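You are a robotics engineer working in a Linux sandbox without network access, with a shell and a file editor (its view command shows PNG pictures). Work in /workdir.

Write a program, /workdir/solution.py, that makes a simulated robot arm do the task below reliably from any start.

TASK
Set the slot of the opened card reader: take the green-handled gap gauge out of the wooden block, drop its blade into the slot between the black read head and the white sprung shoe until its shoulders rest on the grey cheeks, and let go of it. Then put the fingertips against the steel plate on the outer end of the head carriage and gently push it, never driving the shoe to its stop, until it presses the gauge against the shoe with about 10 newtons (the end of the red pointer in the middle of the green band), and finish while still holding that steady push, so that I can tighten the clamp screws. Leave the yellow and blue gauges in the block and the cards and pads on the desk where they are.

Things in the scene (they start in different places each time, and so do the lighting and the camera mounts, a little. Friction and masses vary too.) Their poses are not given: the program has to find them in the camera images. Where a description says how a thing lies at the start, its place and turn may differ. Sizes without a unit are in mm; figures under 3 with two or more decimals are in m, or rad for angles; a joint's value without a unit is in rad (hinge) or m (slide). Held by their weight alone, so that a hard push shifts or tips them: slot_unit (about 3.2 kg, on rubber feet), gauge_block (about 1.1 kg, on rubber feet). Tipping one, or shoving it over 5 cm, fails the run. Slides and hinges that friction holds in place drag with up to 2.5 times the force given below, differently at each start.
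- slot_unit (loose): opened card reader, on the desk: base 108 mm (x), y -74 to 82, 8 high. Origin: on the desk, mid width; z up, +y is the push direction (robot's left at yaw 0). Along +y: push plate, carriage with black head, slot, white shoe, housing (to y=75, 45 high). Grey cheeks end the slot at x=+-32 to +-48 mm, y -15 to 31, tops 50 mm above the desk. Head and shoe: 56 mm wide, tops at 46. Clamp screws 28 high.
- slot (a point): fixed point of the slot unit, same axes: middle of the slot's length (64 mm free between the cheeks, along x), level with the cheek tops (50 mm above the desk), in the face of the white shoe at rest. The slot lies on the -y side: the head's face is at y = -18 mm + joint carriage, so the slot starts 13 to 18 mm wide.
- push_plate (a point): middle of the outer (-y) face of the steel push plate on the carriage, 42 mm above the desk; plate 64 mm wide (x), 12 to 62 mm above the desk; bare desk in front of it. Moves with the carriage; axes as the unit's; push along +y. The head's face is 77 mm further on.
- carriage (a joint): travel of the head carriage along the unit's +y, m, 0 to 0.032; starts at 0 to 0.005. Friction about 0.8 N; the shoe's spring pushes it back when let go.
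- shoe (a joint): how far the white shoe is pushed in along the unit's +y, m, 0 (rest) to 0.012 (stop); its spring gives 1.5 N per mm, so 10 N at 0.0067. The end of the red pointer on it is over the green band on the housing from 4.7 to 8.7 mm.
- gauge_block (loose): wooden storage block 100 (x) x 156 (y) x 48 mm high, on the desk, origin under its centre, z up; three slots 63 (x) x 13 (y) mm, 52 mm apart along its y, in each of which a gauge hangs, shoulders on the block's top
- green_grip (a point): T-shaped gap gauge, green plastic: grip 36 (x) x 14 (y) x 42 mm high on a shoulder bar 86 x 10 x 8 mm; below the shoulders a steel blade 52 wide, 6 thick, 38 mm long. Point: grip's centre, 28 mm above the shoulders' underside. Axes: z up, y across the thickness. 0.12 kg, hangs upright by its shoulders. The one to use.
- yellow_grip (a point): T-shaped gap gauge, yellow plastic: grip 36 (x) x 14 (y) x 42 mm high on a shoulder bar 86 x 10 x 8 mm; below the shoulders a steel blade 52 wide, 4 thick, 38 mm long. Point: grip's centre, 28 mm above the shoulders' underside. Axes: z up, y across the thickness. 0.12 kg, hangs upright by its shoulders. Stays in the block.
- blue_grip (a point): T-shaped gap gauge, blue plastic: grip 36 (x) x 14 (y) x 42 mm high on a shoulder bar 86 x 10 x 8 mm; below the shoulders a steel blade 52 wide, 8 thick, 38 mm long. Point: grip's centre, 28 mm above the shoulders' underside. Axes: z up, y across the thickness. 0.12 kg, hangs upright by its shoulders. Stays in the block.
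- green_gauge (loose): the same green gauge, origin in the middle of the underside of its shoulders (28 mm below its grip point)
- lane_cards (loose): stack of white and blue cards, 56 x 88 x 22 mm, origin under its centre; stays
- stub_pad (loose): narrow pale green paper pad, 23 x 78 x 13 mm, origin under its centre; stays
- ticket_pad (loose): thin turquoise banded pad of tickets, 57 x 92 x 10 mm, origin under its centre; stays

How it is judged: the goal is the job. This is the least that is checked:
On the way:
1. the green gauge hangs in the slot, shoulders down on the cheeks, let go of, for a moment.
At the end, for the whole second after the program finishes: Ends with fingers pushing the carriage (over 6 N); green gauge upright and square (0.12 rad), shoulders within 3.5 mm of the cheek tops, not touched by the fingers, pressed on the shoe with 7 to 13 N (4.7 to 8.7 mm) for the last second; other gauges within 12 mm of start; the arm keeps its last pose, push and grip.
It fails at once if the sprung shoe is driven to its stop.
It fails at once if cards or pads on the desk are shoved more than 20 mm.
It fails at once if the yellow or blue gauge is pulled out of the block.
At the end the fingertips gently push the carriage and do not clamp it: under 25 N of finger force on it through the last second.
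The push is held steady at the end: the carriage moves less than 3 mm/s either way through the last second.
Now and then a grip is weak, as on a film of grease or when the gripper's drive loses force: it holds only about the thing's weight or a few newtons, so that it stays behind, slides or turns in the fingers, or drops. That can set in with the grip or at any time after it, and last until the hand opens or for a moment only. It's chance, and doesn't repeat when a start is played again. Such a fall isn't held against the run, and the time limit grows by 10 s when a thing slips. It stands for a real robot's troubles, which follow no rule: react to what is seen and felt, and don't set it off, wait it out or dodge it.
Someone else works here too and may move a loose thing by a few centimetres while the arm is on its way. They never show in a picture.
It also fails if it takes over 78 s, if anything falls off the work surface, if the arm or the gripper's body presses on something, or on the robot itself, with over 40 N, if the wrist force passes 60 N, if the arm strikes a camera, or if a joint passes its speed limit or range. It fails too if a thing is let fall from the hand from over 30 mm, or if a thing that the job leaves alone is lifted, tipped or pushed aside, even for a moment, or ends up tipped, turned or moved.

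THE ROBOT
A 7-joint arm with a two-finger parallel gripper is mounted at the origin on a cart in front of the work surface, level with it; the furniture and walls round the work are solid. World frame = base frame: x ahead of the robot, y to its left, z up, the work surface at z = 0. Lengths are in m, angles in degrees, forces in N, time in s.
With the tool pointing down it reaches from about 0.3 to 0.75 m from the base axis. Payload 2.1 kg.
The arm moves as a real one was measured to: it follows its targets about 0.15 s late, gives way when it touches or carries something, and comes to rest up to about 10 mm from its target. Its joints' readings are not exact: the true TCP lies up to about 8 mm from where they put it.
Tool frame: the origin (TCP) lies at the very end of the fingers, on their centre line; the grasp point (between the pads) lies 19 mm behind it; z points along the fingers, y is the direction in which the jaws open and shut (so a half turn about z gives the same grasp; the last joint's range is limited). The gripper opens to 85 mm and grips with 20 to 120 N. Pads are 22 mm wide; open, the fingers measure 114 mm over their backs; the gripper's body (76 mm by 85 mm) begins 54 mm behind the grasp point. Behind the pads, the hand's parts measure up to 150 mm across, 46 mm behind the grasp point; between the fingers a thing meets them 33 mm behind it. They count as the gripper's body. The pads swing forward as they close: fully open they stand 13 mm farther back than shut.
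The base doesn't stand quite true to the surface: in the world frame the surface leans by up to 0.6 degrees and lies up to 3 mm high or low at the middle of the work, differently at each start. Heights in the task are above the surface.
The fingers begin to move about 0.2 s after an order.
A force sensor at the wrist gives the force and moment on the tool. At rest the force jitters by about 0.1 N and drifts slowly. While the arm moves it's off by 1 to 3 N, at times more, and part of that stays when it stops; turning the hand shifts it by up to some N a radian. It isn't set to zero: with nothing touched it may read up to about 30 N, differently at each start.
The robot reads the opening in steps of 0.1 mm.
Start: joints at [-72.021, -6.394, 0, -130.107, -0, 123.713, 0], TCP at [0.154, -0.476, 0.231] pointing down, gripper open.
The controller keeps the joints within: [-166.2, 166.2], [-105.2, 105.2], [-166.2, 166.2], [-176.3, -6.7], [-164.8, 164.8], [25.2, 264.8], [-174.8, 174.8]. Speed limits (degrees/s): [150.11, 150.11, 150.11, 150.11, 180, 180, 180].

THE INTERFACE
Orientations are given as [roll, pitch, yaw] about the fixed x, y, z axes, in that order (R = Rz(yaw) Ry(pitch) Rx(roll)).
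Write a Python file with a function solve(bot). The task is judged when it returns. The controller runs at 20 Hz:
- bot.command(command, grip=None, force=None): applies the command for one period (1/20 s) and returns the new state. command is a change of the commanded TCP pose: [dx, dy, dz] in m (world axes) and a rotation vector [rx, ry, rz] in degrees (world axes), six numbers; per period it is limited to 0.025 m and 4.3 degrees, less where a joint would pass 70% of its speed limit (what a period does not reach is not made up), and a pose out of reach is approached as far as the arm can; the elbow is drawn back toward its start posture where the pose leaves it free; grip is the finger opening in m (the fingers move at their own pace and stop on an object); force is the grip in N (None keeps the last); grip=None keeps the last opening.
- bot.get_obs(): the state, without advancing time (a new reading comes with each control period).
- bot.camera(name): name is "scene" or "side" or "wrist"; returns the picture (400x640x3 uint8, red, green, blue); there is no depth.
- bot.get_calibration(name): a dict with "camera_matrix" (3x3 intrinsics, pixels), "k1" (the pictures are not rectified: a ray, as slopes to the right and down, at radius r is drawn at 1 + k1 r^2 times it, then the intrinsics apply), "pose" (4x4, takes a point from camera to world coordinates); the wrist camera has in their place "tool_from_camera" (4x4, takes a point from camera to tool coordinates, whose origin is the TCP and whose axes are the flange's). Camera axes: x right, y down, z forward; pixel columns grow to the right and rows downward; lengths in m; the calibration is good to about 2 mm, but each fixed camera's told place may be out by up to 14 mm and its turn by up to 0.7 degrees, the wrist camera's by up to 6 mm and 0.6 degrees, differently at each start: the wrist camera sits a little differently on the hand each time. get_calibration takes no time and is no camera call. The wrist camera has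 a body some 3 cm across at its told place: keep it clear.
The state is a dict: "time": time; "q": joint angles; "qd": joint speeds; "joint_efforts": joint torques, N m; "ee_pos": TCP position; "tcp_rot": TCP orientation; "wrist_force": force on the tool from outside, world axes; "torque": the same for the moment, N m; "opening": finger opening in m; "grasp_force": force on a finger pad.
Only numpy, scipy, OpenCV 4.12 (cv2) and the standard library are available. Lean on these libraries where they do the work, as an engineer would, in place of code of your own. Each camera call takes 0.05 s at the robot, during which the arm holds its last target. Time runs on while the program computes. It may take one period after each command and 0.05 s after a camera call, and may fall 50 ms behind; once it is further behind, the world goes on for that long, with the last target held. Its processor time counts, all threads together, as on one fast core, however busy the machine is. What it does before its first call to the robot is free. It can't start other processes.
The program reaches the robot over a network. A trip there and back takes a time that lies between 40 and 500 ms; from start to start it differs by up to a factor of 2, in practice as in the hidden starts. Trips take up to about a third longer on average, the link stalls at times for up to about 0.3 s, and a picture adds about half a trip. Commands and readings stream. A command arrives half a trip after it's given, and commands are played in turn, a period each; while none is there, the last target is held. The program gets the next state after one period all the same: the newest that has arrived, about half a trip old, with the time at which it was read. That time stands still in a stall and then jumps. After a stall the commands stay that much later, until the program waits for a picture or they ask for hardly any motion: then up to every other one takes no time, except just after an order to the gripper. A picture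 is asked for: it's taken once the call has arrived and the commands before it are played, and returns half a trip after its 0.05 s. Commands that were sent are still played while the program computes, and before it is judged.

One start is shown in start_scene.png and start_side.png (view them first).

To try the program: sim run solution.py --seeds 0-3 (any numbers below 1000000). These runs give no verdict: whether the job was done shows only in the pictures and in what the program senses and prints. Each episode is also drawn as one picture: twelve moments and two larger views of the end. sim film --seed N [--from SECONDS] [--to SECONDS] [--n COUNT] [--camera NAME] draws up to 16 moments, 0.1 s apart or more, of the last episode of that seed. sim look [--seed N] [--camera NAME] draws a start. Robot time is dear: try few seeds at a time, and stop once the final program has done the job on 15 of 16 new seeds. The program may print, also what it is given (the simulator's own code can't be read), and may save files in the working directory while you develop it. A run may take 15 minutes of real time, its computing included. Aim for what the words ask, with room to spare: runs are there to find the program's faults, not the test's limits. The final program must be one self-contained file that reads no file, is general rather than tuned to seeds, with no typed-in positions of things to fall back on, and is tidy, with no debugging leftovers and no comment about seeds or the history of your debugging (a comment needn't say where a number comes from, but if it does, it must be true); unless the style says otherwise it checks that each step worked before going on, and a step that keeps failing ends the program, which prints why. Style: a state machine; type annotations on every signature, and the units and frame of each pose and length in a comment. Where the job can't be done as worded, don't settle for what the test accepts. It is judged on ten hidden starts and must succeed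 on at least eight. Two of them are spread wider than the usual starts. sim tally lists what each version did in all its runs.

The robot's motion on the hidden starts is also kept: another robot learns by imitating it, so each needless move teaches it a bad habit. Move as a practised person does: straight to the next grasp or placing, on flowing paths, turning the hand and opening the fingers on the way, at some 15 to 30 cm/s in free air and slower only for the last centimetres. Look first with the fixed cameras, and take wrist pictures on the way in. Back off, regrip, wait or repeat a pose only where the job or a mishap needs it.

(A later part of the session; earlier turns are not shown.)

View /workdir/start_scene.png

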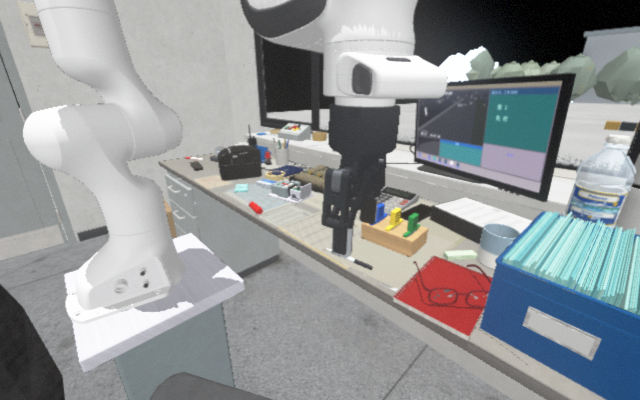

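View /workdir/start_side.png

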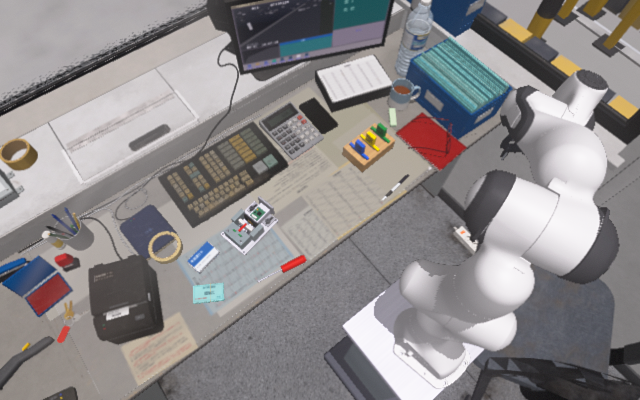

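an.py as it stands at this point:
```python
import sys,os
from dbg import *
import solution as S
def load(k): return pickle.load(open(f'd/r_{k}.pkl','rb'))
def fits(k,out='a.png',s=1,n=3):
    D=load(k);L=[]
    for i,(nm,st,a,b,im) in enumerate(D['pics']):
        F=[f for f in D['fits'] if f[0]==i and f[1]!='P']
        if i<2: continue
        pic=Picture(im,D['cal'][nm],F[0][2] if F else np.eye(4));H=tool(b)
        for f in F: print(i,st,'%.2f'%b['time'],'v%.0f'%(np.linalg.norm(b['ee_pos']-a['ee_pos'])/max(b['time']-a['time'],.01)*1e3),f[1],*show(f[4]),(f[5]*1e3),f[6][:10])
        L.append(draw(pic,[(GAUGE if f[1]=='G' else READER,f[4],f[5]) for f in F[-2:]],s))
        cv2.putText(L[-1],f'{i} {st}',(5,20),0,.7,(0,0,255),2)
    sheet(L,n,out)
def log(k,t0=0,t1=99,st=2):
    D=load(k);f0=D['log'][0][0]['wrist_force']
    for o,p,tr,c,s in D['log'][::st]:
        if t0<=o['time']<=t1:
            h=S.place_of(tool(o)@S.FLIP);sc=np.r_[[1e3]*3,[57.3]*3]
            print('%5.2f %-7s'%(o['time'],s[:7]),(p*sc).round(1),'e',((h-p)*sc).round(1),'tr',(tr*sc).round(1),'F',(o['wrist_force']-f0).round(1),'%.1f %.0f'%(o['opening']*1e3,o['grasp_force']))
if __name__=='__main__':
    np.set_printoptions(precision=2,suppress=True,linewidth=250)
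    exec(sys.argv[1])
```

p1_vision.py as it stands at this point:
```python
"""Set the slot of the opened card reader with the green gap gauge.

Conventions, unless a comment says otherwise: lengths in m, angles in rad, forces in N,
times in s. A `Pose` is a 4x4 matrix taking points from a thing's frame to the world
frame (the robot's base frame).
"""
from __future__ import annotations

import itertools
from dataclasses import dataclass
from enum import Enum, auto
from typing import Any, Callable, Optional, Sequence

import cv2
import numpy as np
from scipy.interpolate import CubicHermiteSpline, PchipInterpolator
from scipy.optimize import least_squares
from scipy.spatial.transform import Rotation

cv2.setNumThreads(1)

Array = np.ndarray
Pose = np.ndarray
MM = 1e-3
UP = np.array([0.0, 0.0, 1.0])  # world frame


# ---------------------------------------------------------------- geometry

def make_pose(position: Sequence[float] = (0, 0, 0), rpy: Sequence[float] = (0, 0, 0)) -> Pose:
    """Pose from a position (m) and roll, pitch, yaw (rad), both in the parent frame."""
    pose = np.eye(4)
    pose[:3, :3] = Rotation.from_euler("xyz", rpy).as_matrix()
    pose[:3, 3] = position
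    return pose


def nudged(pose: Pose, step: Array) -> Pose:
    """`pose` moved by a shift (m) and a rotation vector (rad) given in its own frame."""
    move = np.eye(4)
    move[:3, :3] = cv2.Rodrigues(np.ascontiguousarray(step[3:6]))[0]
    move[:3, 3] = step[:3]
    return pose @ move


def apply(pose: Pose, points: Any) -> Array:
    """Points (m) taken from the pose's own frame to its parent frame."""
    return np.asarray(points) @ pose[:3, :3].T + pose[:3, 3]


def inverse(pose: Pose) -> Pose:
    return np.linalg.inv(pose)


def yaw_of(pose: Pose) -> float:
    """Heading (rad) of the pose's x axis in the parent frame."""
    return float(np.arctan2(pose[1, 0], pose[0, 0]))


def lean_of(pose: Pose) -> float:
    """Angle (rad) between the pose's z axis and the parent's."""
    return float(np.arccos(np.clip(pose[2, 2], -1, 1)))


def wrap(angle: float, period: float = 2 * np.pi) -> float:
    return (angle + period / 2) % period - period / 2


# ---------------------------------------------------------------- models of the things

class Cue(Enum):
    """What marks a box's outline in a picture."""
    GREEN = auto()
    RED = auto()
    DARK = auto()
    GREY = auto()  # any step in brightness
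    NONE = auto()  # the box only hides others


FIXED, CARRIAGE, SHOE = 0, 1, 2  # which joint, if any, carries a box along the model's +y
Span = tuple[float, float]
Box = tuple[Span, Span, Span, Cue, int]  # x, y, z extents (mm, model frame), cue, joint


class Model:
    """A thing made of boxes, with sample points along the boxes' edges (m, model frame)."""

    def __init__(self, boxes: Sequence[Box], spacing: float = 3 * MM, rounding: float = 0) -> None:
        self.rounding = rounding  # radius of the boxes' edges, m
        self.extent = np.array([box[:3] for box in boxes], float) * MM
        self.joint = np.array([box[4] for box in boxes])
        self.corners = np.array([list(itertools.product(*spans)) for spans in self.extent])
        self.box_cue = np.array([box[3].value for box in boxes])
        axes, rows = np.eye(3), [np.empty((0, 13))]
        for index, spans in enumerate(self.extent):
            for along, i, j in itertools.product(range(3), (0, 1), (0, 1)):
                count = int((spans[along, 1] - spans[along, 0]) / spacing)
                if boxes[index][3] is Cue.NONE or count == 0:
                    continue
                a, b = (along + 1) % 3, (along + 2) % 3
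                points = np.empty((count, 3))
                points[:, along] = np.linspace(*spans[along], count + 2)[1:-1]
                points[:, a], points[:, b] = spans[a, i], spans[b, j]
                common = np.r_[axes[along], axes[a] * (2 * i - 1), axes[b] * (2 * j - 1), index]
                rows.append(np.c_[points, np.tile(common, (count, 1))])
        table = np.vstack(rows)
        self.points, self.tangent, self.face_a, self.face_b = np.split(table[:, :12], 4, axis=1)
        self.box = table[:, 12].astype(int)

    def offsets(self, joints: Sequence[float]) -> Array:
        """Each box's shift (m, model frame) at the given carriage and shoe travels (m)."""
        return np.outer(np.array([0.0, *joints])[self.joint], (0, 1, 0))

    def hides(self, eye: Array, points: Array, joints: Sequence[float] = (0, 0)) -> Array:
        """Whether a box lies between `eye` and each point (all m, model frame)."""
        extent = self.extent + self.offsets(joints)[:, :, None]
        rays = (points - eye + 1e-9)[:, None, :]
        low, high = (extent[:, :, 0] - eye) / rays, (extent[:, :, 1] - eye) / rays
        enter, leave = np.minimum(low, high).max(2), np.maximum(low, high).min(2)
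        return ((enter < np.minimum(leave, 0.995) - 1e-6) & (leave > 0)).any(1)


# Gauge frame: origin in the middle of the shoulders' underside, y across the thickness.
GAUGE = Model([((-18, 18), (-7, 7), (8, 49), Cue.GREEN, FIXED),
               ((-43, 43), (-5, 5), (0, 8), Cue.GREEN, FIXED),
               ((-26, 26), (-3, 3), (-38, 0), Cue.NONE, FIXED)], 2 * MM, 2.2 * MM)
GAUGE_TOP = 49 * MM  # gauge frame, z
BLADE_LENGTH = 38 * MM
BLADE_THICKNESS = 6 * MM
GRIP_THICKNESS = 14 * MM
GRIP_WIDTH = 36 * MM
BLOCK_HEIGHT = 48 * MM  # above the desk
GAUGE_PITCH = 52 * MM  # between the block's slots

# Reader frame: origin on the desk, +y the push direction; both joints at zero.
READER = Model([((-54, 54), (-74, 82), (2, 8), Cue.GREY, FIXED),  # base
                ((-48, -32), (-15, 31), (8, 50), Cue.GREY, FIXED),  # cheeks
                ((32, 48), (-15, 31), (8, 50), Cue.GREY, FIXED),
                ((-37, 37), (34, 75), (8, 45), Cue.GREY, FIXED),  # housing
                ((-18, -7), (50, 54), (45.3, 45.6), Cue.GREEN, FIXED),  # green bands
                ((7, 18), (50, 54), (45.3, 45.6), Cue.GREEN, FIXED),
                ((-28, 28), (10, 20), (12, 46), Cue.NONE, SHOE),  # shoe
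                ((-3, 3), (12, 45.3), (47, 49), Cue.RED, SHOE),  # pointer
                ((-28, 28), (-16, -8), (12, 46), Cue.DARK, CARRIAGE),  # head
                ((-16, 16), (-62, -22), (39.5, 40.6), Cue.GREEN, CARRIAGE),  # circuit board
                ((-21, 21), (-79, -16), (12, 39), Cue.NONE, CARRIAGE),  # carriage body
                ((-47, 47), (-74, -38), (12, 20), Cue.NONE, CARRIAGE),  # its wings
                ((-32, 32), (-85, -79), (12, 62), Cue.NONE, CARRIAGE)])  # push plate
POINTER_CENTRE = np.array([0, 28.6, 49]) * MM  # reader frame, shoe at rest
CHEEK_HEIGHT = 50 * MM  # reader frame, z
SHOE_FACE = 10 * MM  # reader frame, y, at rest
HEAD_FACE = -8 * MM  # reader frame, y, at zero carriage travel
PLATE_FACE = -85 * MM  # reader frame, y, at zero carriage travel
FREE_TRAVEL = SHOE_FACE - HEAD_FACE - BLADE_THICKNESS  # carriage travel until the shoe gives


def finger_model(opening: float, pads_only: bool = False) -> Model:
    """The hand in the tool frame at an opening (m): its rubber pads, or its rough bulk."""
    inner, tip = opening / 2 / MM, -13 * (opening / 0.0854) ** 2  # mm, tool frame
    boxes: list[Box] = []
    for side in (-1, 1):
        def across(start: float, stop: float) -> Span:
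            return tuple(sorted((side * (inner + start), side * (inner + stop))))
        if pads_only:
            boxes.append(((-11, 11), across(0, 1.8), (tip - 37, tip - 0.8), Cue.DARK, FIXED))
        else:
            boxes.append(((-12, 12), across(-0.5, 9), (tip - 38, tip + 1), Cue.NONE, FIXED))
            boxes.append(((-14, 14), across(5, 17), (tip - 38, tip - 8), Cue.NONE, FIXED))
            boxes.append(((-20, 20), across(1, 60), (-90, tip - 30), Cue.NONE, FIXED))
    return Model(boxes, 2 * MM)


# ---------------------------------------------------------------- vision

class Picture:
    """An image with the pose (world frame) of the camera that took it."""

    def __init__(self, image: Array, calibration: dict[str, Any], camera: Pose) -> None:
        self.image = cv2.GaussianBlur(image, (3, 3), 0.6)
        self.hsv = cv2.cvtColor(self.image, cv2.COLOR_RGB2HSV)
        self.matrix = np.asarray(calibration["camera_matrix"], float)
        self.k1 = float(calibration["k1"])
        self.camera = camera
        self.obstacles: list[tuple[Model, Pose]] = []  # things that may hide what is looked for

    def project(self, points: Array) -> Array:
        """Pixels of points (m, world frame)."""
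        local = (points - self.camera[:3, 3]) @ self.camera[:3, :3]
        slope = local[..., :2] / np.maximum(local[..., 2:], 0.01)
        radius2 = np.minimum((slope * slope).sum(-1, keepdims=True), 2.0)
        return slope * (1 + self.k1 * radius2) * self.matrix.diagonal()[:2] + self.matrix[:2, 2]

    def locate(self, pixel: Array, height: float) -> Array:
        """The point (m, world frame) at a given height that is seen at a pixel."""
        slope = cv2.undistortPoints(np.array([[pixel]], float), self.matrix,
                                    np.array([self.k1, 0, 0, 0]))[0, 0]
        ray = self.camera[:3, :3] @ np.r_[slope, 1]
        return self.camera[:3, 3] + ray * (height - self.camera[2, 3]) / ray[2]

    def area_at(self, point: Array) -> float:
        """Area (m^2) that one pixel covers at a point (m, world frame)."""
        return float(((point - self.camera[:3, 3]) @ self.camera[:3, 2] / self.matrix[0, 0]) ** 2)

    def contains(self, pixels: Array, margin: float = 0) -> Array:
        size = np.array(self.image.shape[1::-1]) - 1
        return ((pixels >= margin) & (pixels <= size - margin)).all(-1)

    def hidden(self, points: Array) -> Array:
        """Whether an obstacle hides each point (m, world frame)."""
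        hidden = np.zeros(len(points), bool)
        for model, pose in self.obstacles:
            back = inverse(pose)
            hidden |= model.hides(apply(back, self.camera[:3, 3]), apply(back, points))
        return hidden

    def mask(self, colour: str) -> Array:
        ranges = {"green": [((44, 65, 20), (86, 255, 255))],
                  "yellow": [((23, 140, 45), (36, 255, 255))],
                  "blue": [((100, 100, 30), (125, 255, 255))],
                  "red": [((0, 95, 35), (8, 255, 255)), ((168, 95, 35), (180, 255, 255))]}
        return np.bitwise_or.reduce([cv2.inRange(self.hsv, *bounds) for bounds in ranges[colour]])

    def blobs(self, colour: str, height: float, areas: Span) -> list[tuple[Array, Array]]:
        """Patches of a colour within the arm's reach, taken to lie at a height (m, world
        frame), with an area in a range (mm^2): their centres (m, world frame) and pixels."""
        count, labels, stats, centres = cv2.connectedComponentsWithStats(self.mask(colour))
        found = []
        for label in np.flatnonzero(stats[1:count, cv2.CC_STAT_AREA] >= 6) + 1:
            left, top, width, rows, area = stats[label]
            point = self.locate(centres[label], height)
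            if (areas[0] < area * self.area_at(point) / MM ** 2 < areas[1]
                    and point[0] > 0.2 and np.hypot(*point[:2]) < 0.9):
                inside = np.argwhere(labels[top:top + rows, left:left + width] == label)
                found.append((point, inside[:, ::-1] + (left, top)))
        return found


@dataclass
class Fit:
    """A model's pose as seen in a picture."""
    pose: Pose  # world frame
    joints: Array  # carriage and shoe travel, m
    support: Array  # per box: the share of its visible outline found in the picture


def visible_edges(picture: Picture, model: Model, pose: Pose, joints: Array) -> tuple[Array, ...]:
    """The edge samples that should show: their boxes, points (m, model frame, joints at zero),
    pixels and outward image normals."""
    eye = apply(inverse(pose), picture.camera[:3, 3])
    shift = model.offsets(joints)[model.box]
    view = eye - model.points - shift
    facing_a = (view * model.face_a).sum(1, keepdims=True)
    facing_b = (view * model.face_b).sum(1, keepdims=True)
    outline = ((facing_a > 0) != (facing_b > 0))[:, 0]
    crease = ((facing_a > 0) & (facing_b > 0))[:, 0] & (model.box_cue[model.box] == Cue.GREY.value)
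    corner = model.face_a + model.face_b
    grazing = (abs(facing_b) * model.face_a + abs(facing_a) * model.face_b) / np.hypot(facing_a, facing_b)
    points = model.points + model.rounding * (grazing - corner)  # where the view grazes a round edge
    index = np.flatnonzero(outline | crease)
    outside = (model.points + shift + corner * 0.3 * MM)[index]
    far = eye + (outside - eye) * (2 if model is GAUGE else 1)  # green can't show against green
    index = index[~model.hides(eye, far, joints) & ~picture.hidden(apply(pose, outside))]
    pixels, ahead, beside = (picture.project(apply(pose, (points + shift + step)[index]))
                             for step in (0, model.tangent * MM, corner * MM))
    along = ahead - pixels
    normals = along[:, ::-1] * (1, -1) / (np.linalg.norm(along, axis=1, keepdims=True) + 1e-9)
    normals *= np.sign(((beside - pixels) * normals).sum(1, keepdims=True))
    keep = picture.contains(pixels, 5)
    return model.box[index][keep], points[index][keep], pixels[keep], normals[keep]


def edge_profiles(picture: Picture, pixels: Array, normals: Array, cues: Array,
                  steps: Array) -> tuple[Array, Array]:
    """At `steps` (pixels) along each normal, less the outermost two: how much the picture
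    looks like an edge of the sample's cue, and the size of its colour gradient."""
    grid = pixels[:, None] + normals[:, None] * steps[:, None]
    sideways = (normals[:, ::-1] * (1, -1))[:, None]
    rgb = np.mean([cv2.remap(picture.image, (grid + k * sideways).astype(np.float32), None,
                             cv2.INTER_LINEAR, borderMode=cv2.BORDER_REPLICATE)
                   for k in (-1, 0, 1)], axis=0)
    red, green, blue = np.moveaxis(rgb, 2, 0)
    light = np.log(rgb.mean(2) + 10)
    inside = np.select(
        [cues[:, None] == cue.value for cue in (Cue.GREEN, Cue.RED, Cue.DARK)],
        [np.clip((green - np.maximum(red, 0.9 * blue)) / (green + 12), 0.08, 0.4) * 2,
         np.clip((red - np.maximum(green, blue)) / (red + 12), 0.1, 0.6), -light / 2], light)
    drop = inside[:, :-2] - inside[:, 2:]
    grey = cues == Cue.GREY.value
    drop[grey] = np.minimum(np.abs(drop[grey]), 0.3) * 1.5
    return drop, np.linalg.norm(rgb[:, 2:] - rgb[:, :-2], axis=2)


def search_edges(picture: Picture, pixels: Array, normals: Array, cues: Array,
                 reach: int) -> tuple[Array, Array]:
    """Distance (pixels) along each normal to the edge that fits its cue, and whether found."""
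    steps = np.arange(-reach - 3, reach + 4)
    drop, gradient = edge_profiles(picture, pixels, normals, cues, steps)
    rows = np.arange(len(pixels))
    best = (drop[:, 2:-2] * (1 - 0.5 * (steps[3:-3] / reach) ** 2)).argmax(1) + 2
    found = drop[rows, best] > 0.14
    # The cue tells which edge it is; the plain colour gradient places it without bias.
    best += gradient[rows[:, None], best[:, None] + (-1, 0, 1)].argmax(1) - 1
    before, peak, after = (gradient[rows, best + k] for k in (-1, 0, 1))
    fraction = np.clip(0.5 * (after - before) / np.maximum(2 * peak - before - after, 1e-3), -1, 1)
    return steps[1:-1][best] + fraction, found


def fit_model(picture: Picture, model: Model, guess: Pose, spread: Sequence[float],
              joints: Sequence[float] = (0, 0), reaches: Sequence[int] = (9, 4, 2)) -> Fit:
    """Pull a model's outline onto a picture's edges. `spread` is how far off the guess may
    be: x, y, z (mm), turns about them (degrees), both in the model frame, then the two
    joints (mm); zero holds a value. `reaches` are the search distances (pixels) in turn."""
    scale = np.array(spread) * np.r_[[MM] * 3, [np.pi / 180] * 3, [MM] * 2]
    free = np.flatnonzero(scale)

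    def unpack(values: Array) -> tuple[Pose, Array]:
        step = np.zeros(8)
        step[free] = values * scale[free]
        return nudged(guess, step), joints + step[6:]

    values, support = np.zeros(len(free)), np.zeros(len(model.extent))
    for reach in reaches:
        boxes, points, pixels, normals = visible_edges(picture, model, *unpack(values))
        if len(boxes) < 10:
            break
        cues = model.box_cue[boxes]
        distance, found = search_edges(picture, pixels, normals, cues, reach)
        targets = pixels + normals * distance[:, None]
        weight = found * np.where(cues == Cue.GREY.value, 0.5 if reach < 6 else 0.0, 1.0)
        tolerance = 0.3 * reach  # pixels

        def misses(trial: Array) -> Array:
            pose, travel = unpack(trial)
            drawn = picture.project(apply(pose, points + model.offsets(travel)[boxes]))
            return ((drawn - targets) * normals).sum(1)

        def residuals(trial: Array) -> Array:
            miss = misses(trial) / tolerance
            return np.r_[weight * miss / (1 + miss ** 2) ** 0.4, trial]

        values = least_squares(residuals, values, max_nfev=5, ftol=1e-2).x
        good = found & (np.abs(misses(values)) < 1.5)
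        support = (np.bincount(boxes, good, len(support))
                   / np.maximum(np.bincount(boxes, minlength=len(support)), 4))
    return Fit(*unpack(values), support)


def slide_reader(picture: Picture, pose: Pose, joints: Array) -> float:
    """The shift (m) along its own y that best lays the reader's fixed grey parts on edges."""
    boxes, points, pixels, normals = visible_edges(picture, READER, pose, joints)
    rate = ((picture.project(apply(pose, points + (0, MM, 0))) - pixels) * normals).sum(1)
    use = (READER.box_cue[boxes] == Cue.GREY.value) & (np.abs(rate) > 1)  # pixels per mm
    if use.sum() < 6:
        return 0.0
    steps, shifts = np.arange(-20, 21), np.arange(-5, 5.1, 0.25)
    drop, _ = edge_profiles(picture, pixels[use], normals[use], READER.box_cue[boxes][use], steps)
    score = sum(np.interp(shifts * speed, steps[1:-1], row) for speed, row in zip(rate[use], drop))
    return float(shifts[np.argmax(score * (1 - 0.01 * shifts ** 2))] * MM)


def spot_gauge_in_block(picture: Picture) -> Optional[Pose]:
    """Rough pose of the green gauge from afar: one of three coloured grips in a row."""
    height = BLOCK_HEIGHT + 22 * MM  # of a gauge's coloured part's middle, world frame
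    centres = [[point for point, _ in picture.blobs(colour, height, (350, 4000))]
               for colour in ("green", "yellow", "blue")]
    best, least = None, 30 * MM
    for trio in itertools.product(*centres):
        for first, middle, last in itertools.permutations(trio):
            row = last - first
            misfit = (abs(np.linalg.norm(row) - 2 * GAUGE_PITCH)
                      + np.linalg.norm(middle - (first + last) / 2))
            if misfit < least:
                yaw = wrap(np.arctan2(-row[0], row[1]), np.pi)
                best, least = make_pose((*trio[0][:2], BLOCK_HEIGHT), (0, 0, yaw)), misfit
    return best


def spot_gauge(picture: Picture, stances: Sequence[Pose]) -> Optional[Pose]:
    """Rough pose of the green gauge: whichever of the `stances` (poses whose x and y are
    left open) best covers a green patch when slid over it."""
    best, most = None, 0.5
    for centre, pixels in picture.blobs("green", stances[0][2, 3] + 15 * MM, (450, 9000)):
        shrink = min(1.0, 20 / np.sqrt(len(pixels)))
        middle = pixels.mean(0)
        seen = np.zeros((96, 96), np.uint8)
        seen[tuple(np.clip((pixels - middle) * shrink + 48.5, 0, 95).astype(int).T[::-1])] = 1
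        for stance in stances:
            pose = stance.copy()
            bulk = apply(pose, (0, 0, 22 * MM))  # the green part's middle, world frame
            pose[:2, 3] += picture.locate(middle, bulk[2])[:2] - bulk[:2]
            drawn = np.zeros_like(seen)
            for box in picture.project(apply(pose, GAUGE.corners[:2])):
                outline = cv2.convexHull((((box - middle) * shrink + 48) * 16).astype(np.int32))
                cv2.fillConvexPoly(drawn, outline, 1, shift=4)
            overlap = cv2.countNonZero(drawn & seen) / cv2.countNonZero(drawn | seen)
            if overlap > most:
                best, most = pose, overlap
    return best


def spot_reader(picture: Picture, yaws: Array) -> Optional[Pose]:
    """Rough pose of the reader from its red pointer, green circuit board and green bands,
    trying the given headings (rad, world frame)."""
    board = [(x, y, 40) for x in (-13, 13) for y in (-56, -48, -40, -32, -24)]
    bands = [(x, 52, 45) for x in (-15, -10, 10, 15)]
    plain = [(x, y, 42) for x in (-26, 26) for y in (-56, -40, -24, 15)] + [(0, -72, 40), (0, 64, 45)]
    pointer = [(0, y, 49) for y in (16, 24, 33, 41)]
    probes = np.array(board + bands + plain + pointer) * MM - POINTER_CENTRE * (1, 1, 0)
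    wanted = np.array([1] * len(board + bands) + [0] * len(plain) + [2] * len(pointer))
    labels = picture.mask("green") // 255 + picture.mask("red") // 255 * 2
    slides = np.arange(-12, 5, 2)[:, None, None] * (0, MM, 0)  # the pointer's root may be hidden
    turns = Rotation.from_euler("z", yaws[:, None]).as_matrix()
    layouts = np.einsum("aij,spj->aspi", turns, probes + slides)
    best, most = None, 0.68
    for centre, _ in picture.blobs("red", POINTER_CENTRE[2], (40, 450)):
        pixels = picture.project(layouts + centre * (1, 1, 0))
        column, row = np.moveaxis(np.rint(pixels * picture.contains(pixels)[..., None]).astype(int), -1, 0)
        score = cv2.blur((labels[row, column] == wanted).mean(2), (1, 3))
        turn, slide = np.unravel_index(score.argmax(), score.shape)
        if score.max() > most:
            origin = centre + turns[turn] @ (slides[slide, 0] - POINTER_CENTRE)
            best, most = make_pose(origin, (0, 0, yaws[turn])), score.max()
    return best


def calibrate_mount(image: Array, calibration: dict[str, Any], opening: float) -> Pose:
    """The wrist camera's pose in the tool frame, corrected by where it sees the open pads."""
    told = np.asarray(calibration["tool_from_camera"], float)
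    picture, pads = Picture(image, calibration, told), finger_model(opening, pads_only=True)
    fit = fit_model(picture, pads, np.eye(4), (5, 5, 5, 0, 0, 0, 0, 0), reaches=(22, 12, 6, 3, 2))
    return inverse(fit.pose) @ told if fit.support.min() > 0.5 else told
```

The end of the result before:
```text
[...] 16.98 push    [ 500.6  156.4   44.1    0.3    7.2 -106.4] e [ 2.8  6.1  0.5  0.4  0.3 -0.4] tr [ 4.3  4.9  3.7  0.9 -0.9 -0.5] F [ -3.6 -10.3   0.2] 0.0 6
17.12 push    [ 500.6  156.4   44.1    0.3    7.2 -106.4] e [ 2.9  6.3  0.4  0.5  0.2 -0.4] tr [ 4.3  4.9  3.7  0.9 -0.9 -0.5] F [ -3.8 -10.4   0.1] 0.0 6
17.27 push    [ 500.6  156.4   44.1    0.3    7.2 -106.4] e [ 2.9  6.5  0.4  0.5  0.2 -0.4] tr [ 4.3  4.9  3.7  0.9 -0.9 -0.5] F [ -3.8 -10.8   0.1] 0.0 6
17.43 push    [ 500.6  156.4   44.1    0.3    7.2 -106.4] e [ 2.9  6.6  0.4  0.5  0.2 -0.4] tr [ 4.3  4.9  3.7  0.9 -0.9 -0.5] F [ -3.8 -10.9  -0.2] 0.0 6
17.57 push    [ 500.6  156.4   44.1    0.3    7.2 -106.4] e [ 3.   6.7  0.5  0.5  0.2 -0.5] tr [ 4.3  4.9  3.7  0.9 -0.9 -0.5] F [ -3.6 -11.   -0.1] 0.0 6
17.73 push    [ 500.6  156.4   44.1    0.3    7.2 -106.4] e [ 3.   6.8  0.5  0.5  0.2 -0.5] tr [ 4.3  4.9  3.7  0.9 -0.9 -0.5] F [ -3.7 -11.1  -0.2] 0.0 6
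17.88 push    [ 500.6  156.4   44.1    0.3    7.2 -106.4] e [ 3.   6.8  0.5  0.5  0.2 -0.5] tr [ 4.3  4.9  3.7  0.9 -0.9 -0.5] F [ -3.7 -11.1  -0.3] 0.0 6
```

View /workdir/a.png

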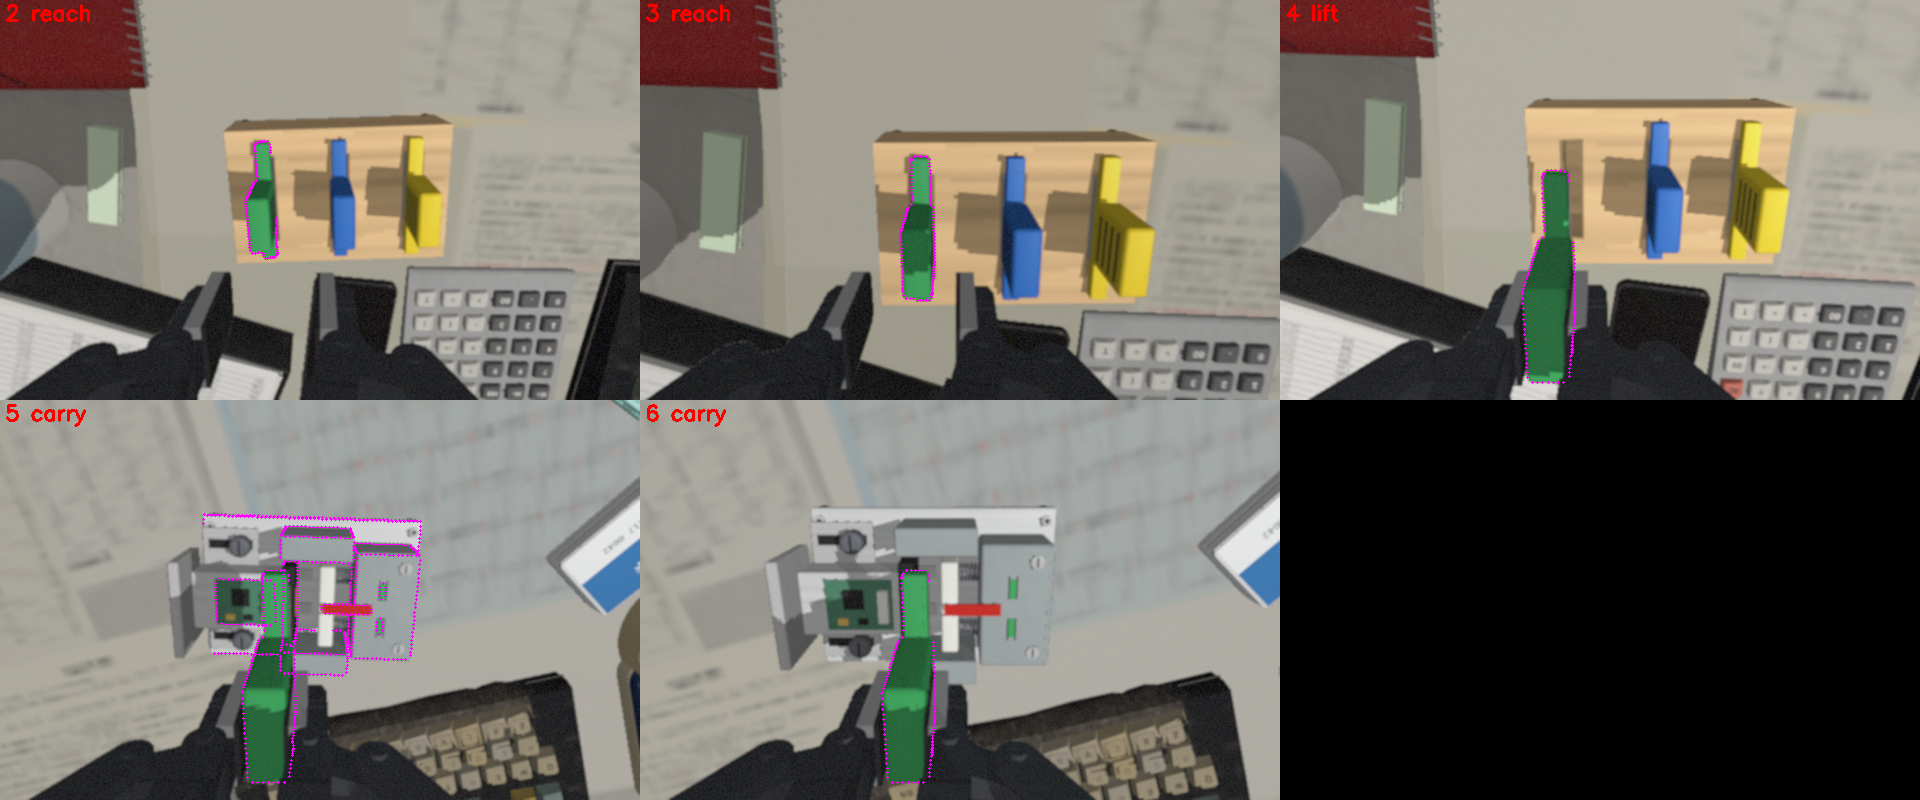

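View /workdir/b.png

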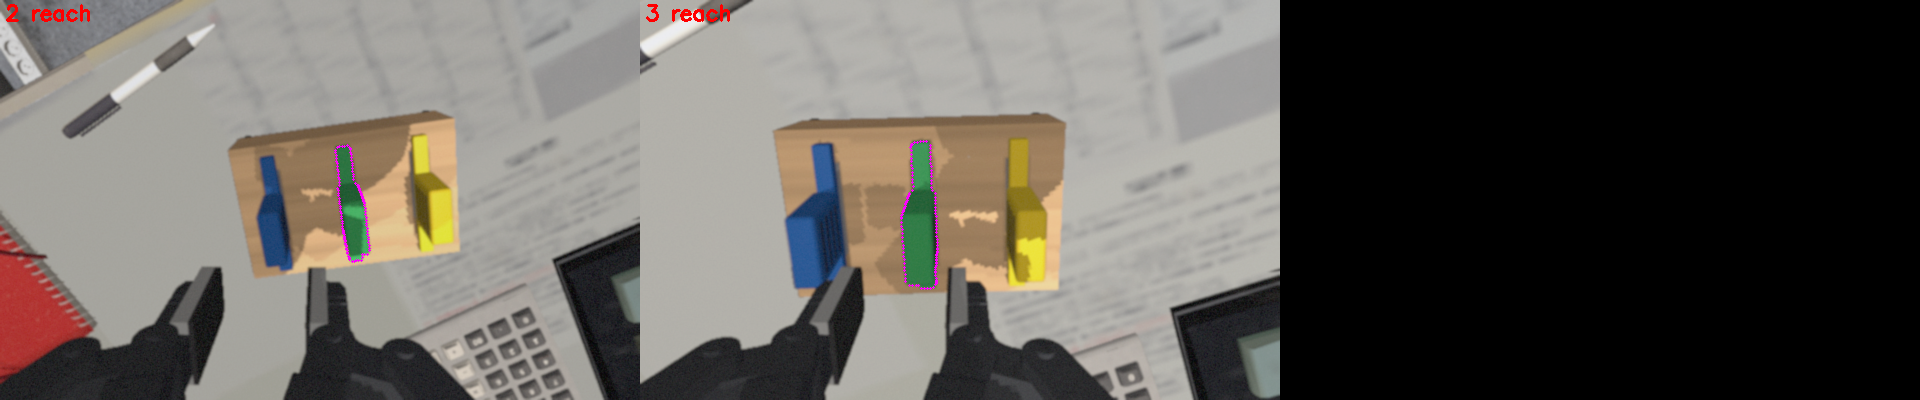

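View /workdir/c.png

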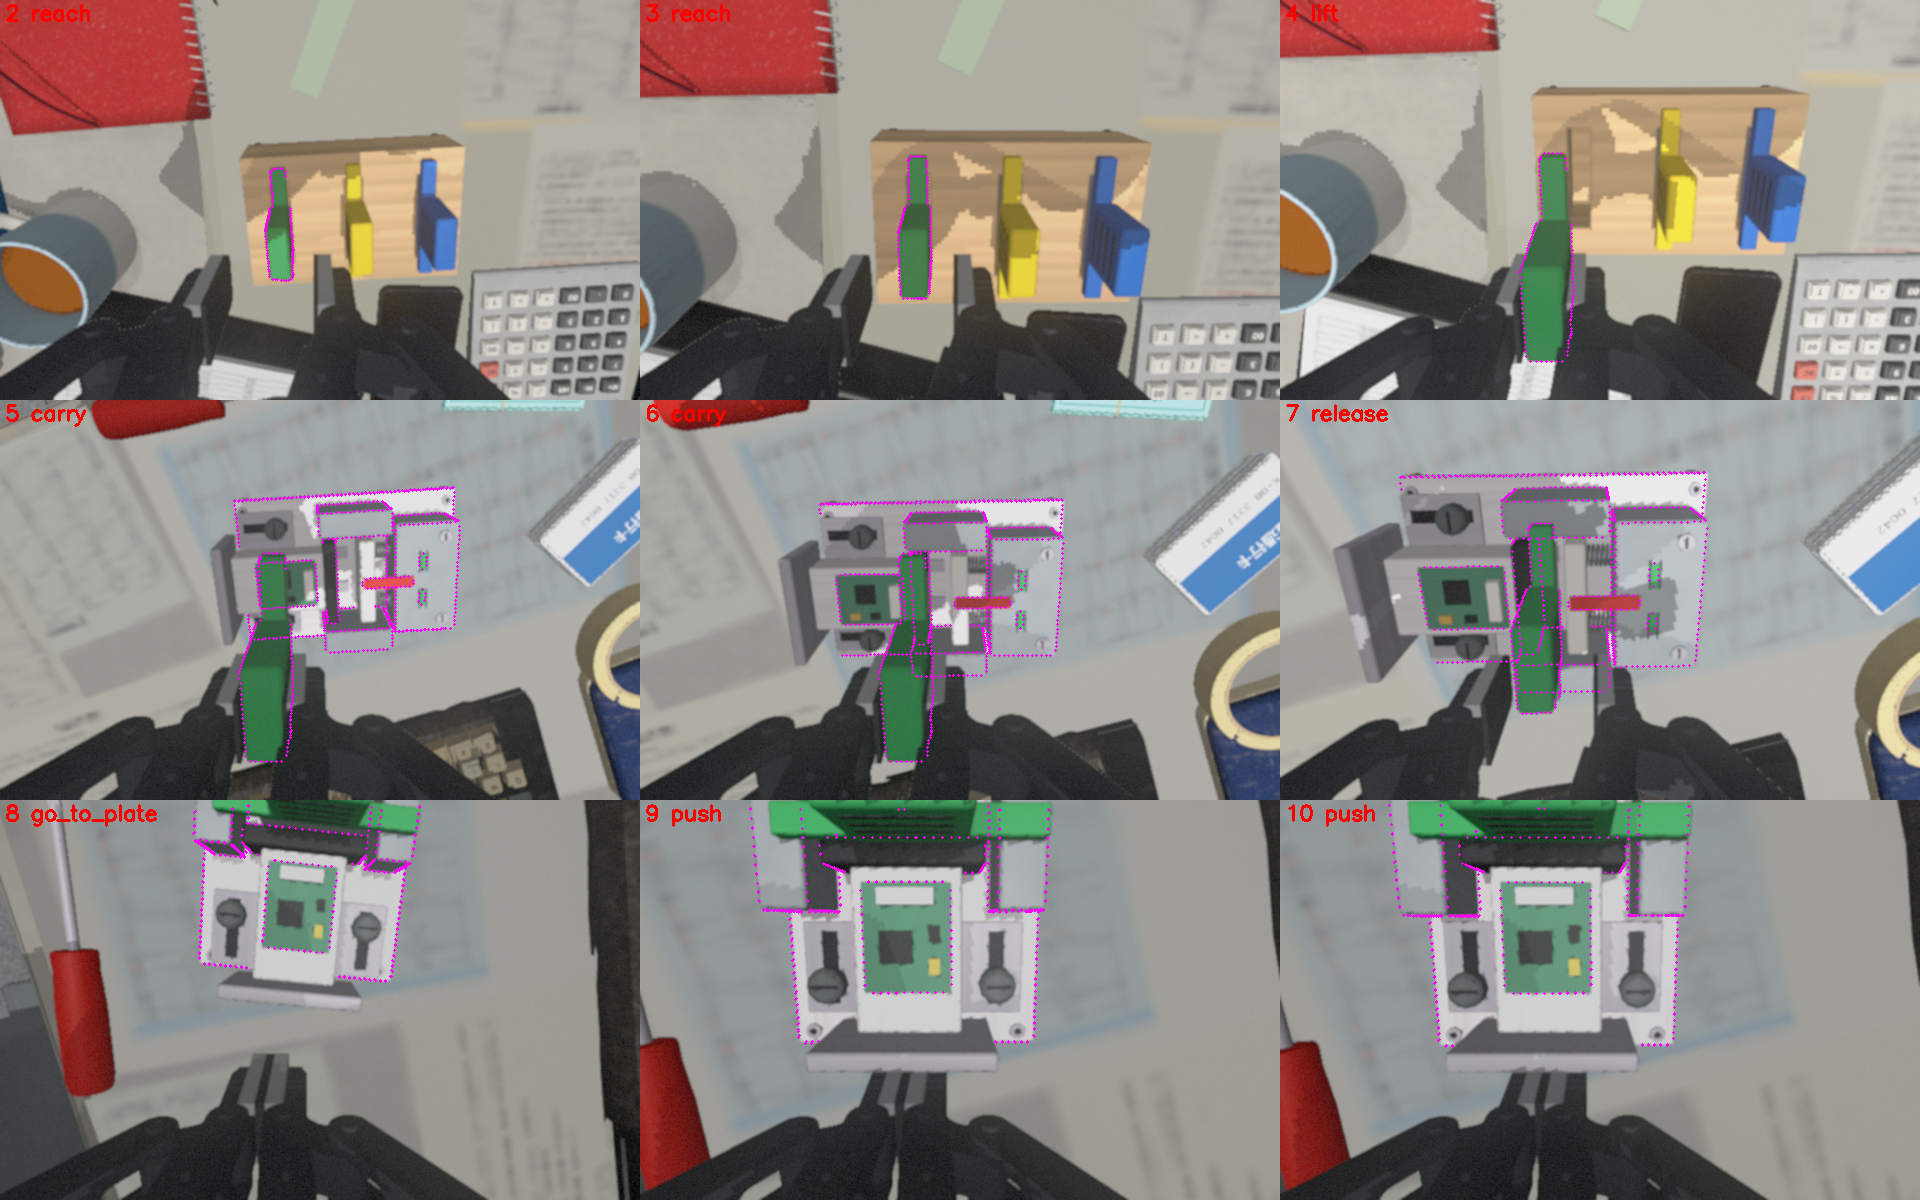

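```bash
cd /workdir; python3 - <<'E'
s=open('p1_vision.py').read()
s=s.replace("        self.rounding = rounding  # radius of the boxes' edges, m\n","")
s=s.replace("        self.joint = np.array([box[4]","        # Radius of each box's edges, m; thin sheets are sharp.\n        self.rounding = rounding * (np.ptp(self.extent, axis=2).min(1) > 5 * MM)\n        self.joint = np.array([box[4]")
s=s.replace("    points = model.points + model.rounding * (grazing - corner)  # where the view grazes a round edge","    points = model.points + model.rounding[model.box, None] * (grazing - corner)")
s=s.replace("    grazing = (abs(","    # On a round edge, the outline lies where the line of sight grazes it.\n    grazing = (abs(")
open('p1_vision.py','w').write(s)
E
cat > opt.py <<'E'
from an import *
import p1_vision as V
from multiprocessing import Pool
W=sys.argv[1];P=[]
for fn in sorted(glob.glob('d/r_*')):
    D=pickle.load(open(fn,'rb'));seen=set()
    for f in D['fits'][::-1]:
        if f[1]==W and f[0] not in seen and f[6].max()>.8:
            seen.add(f[0]);n,st,a,b,im=D['pics'][f[0]];p=Picture(im,D['cal'][n],f[2]);p.obstacles=[(finger_model(b['opening']),f[2]@inverse(D['mount']))]
            if W=='R':
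                g=[x for x in D['fits'] if x[0]==f[0] and x[1]=='G']
                p.obstacles.append((GAUGE,g[0][4] if g else f[4]@make_pose((0,max(.002,f[5][0]-.005),.05))))
            P.append((p,f[4],f[5],st))
def mk(d):
    if W=='G':
        V.GAUGE=m=Model([((-d['gx'],d['gx']),(-d['gy'],d['gy']),(d['g0'],d['g1']),Cue.GREEN,0),((-d['bx'],d['bx']),(-d['by'],d['by']),(0,8),Cue.GREEN,0),((-26,26),(-3,3),(-38,0),Cue.NONE,0)],.002,d['r']*1e-3);m.rounding[1]=d['r2']*1e-3;return m
    B=[[*map(tuple,e*1e3),Cue(c),j] for e,c,j in zip(READER.extent,READER.box_cue,READER.joint)]
    B[0][2]=(d['b0'],8);B[3][0]=(-d['hx'],d['hx']);B[3][1]=(d['hy'],75)
    B[7][:3]=(-d['px'],d['px']),(d['p0'],d['p1']),(d['pz']-1.5,d['pz']);B[9][:3]=(-16,16),(d['k0'],d['k0']+40),(d['kz']-1,d['kz']);B[8][1]=(d['e0'],-8)
    return Model(B,.003,d['r']*1e-3)
def one(a):
    d,i=a;m=mk(d);p,g,j,st=P[i];g=make_pose(g[:3,3],(0,0,yaw_of(g)))
    F=fit_model(p,m,g,(8,8,8,2,6,8,0,0) if W=='G' else (8,8,8,3,3,3,3,0),j,reaches=(5,3,3,2))
    bx,pt,px,n=visible_edges(p,m,F.pose,F.joints);ds,fo=search_edges(p,px,n,m.box_cue[bx],3)
    return np.minimum(ds**2,2.5)[fo].mean(),*S.place_of(F.pose)[2:5]*[1e3,57.3,57.3]
d=dict(gx=18,gy=7,g0=8,g1=49,bx=43,by=5,r=2.2,r2=2.2) if W=='G' else dict(b0=2,hx=37,hy=34,px=3,p0=12,p1=45.3,pz=49,k0=-62,kz=40.6,e0=-16,r=0)
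free=['r','r2','g0','g1'] if W=='G' else list(d)
with Pool(4) as pool:
    def cost(d):
        R=np.array(pool.map(one,[(d,i) for i in range(len(P))]));return R[:,0].mean(),R
    def rep(R):
        for s in sorted({p[3] for p in P}):
            r=R[[p[3]==s for p in P]];print('  ',s,len(r),r.mean(0),r.std(0))
    c,R=cost(d);print(c);rep(R)
    for step in (1,.5,.3):
        for k in free:
            for sg in (1,-1):
                while True:
                    e=dict(d);e[k]=round(e[k]+sg*step,2)
                    if k[0]=='r' and e[k]<0:break
                    c2,R2=cost(e)
                    if c2<c-.001:c,R,d=c2,R2,e
                    else:break
        print(c,d)
    rep(R)
E
export OMP_NUM_THREADS=1 OPENBLAS_NUM_THREADS=1; python3 opt.py G; python3 opt.py R
```

```text
0.23490009416391072
   carry 16 [  0.34 136.15   0.32   0.22] [ 0.16 14.46  0.5   1.01]
   lift 8 [  0.17 135.12  -0.52  -0.03] [0.04 4.45 0.45 0.69]
   reach 18 [ 0.19 54.1  -0.84  0.36] [0.12 3.55 0.38 0.99]
   release 7 [ 0.21 55.74 -0.33  0.62] [0.08 2.87 0.32 0.46]
0.18737394091244955 {'gx': 18, 'gy': 7, 'g0': 8, 'g1': 49, 'bx': 43, 'by': 5, 'r': 3.2, 'r2': 2.2}
0.18605145866299186 {'gx': 18, 'gy': 7, 'g0': 8, 'g1': 49.5, 'bx': 43, 'by': 5, 'r': 3.2, 'r2': 2.2}
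0.18605145866299186 {'gx': 18, 'gy': 7, 'g0': 8, 'g1': 49.5, 'bx': 43, 'by': 5, 'r': 3.2, 'r2': 2.2}
   carry 16 [  0.25 137.16   0.18  -1.14] [ 0.15 14.39  0.63  1.36]
   lift 8 [  0.1  135.73  -0.52  -0.67] [0.03 4.35 0.36 1.16]
   reach 18 [ 0.17 54.98 -0.83 -0.11] [0.12 3.39 0.38 0.55]
   release 7 [ 0.2  57.27 -0.47 -0.92] [0.09 2.78 0.34 0.37]
0.6447005111800473
   carry 15 [ 0.65  2.72 -0.02 -1.11] [0.07 1.79 0.47 0.25]
   go_to_plate 7 [ 0.47  2.26 -0.68 -0.07] [0.07 2.83 0.47 0.35]
   push 15 [ 0.65  3.03 -0.47 -0.08] [0.07 2.48 0.43 0.35]
   release 7 [ 0.79  3.08  0.23 -0.83] [0.09 2.13 0.51 0.14]
0.5874399071354274 {'b0': 7, 'hx': 38, 'hy': 34, 'px': 3, 'p0': 12, 'p1': 45.3, 'pz': 49, 'k0': -62, 'kz': 40.6, 'e0': -16, 'r': 0}
0.5132998254615366 {'b0': 7, 'hx': 37.5, 'hy': 33.5, 'px': 3.5, 'p0': 12, 'p1': 45.3, 'pz': 49, 'k0': -61.5, 'kz': 40.1, 'e0': -16, 'r': 1.0}
0.49964253688785937 {'b0': 7, 'hx': 37.8, 'hy': 33.5, 'px': 3.5, 'p0': 12.3, 'p1': 45.3, 'pz': 48.7, 'k0': -61.2, 'kz': 40.1, 'e0': -16, 'r': 1.0}
   carry 15 [ 0.47  3.72 -0.26 -1.03] [0.12 1.86 0.5  0.23]
   go_to_plate 7 [ 0.6   3.75 -0.64 -0.21] [0.1  3.18 0.13 0.34]
   push 15 [ 0.48  4.01  0.18 -0.26] [0.06 2.39 0.38 0.31]
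   release 7 [ 0.5   3.58 -0.29 -0.58] [0.11 2.4  0.32 0.16]
```

```bash
cd /workdir; cat > gt.py <<'E'
from an import *
import p1_vision as V
def pic(D,f):
    n,st,a,b,im=D['pics'][f[0]];p=Picture(im,D['cal'][n],f[2]);H=f[2]@inverse(D['mount']);p.obstacles=[(finger_model(b['opening']),H)];return p,H@S.FLIP
lev=lambda g:make_pose(g[:3,3],(0,0,yaw_of(g)))
for r,r2,gy in ((2.2,2.2,7),(1.5,1,6.8),(3,1,7),(1,1,6.6)):
  V.GAUGE=m=Model([((-18,18),(-gy,gy),(8,49),Cue.GREEN,0),((-43,43),(2-gy,gy-2),(0,8),Cue.GREEN,0),((-26,26),(-3,3),(-38,0),Cue.NONE,0)],.002,r*1e-3);m.rounding[1]=r2*1e-3
  print(r,r2,gy);A=[]
  for fn in sorted(glob.glob('d/r_*')):
    D=pickle.load(open(fn,'rb'));F=lambda w,s:[f for f in D['fits'] if f[1]==w and D['pics'][f[0]][1]==s]
    if not F('R','push'):continue
    f=F('R','push')[-1];p,_=pic(D,f);g=fit_model(p,m,f[4]@make_pose((.002,f[5][0]-.005,.05)),(5,2,.1,0,0,1,0,0),reaches=(15,9,5,3));true=(inverse(f[4])@g.pose)[0,3]
    R=lev(F('R','carry')[-1][4]);o=[l[0] for l in D['log'] if l[4]=='release'][2];Hc=tool(o)@S.FLIP
    Hg=tool([l[0] for l in D['log'] if l[4]=='grasp'][-1])@S.FLIP
    out=[true*1e3]
    f=F('G','reach')[-1];p,H=pic(D,f);g=fit_model(p,m,lev(f[4]),(5,5,5,.1,.1,3,0,0)).pose;ih=inverse(Hg)@g;out+=list((inverse(R)@Hc@ih)[[0,2],3]*1e3)
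    pitch=S.place_of(inverse(Hg)@lev(g))[4]
    for f in (F('G','lift')[-1],F('G','carry')[-1]):
        p,H=pic(D,f);h=inverse(H)@f[4];g=fit_model(p,m,H@make_pose(h[:3,3],(0,pitch,0)),(5,1,5,.5,0,.5,0,0)).pose;out+=list((inverse(R)@Hc@inverse(H)@g)[[0,2],3]*1e3)
    f=F('G','release')[-1];p,H=pic(D,f);g=fit_model(p,m,lev(f[4]),(5,5,5,.5,.1,3,0,0)).pose;out+=list((inverse(F('R','release')[-1][4])@g)[[0,2],3]*1e3)
    A.append(out+[np.degrees(pitch),np.degrees(S.place_of(Hc)[4])])
  A=np.array(A)
  if r==2.2:print(A)
  print(A.mean(0),A.std(0))
E
python3 gt.py
```

```text
2.2 2.2 7
[[ 3.68  1.45 50.76  0.83 55.67  0.71 56.19  3.51 53.75 -0.   -2.55]
 [ 4.8   1.67 52.84 -0.5  55.51 -0.43 55.49  3.04 54.1   0.18 -2.67]
 [ 3.23  1.   51.3   0.22 53.2  -0.07 53.54  2.93 52.23 -0.3  -1.25]
 [ 2.63  1.57 52.86  0.47 53.82  0.5  53.37  1.44 52.59  0.05 -1.49]
 [ 2.67  2.8  50.51  0.57 54.74  0.48 54.84  1.94 53.35  0.08 -1.6 ]
 [ 2.09  1.16 52.39 -0.98 55.82 -1.27 56.41  1.93 53.53  0.15 -3.55]
 [ 3.07  1.82 48.69 -0.04 52.88 -0.14 52.73  1.55 52.37  0.07 -1.36]]
[ 3.17  1.64 51.34  0.08 54.52 -0.03 54.65  2.33 53.13  0.03 -2.07] [0.82 0.54 1.4  0.59 1.13 0.63 1.35 0.75 0.68 0.15 0.8 ]
1.5 1 6.8
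[ 3.28  0.83 52.26  0.56 53.74  0.43 53.87  2.73 52.27  0.03 -2.07] [0.97 0.53 1.08 0.66 1.29 0.73 1.6  0.81 0.65 0.15 0.8 ]
3 1 7
[ 3.26  0.75 52.6   0.29 54.49  0.07 54.72  2.37 53.57  0.03 -2.07] [0.92 0.65 1.2  0.45 1.07 0.41 1.22 0.8  0.67 0.15 0.8 ]
1 1 6.6
[ 3.4   0.38 53.15  0.57 53.59  0.19 54.26  2.79 51.94  0.03 -2.07] [0.88 0.64 0.93 0.83 1.73 0.84 2.34 0.83 0.63 0.15 0.8 ]
```

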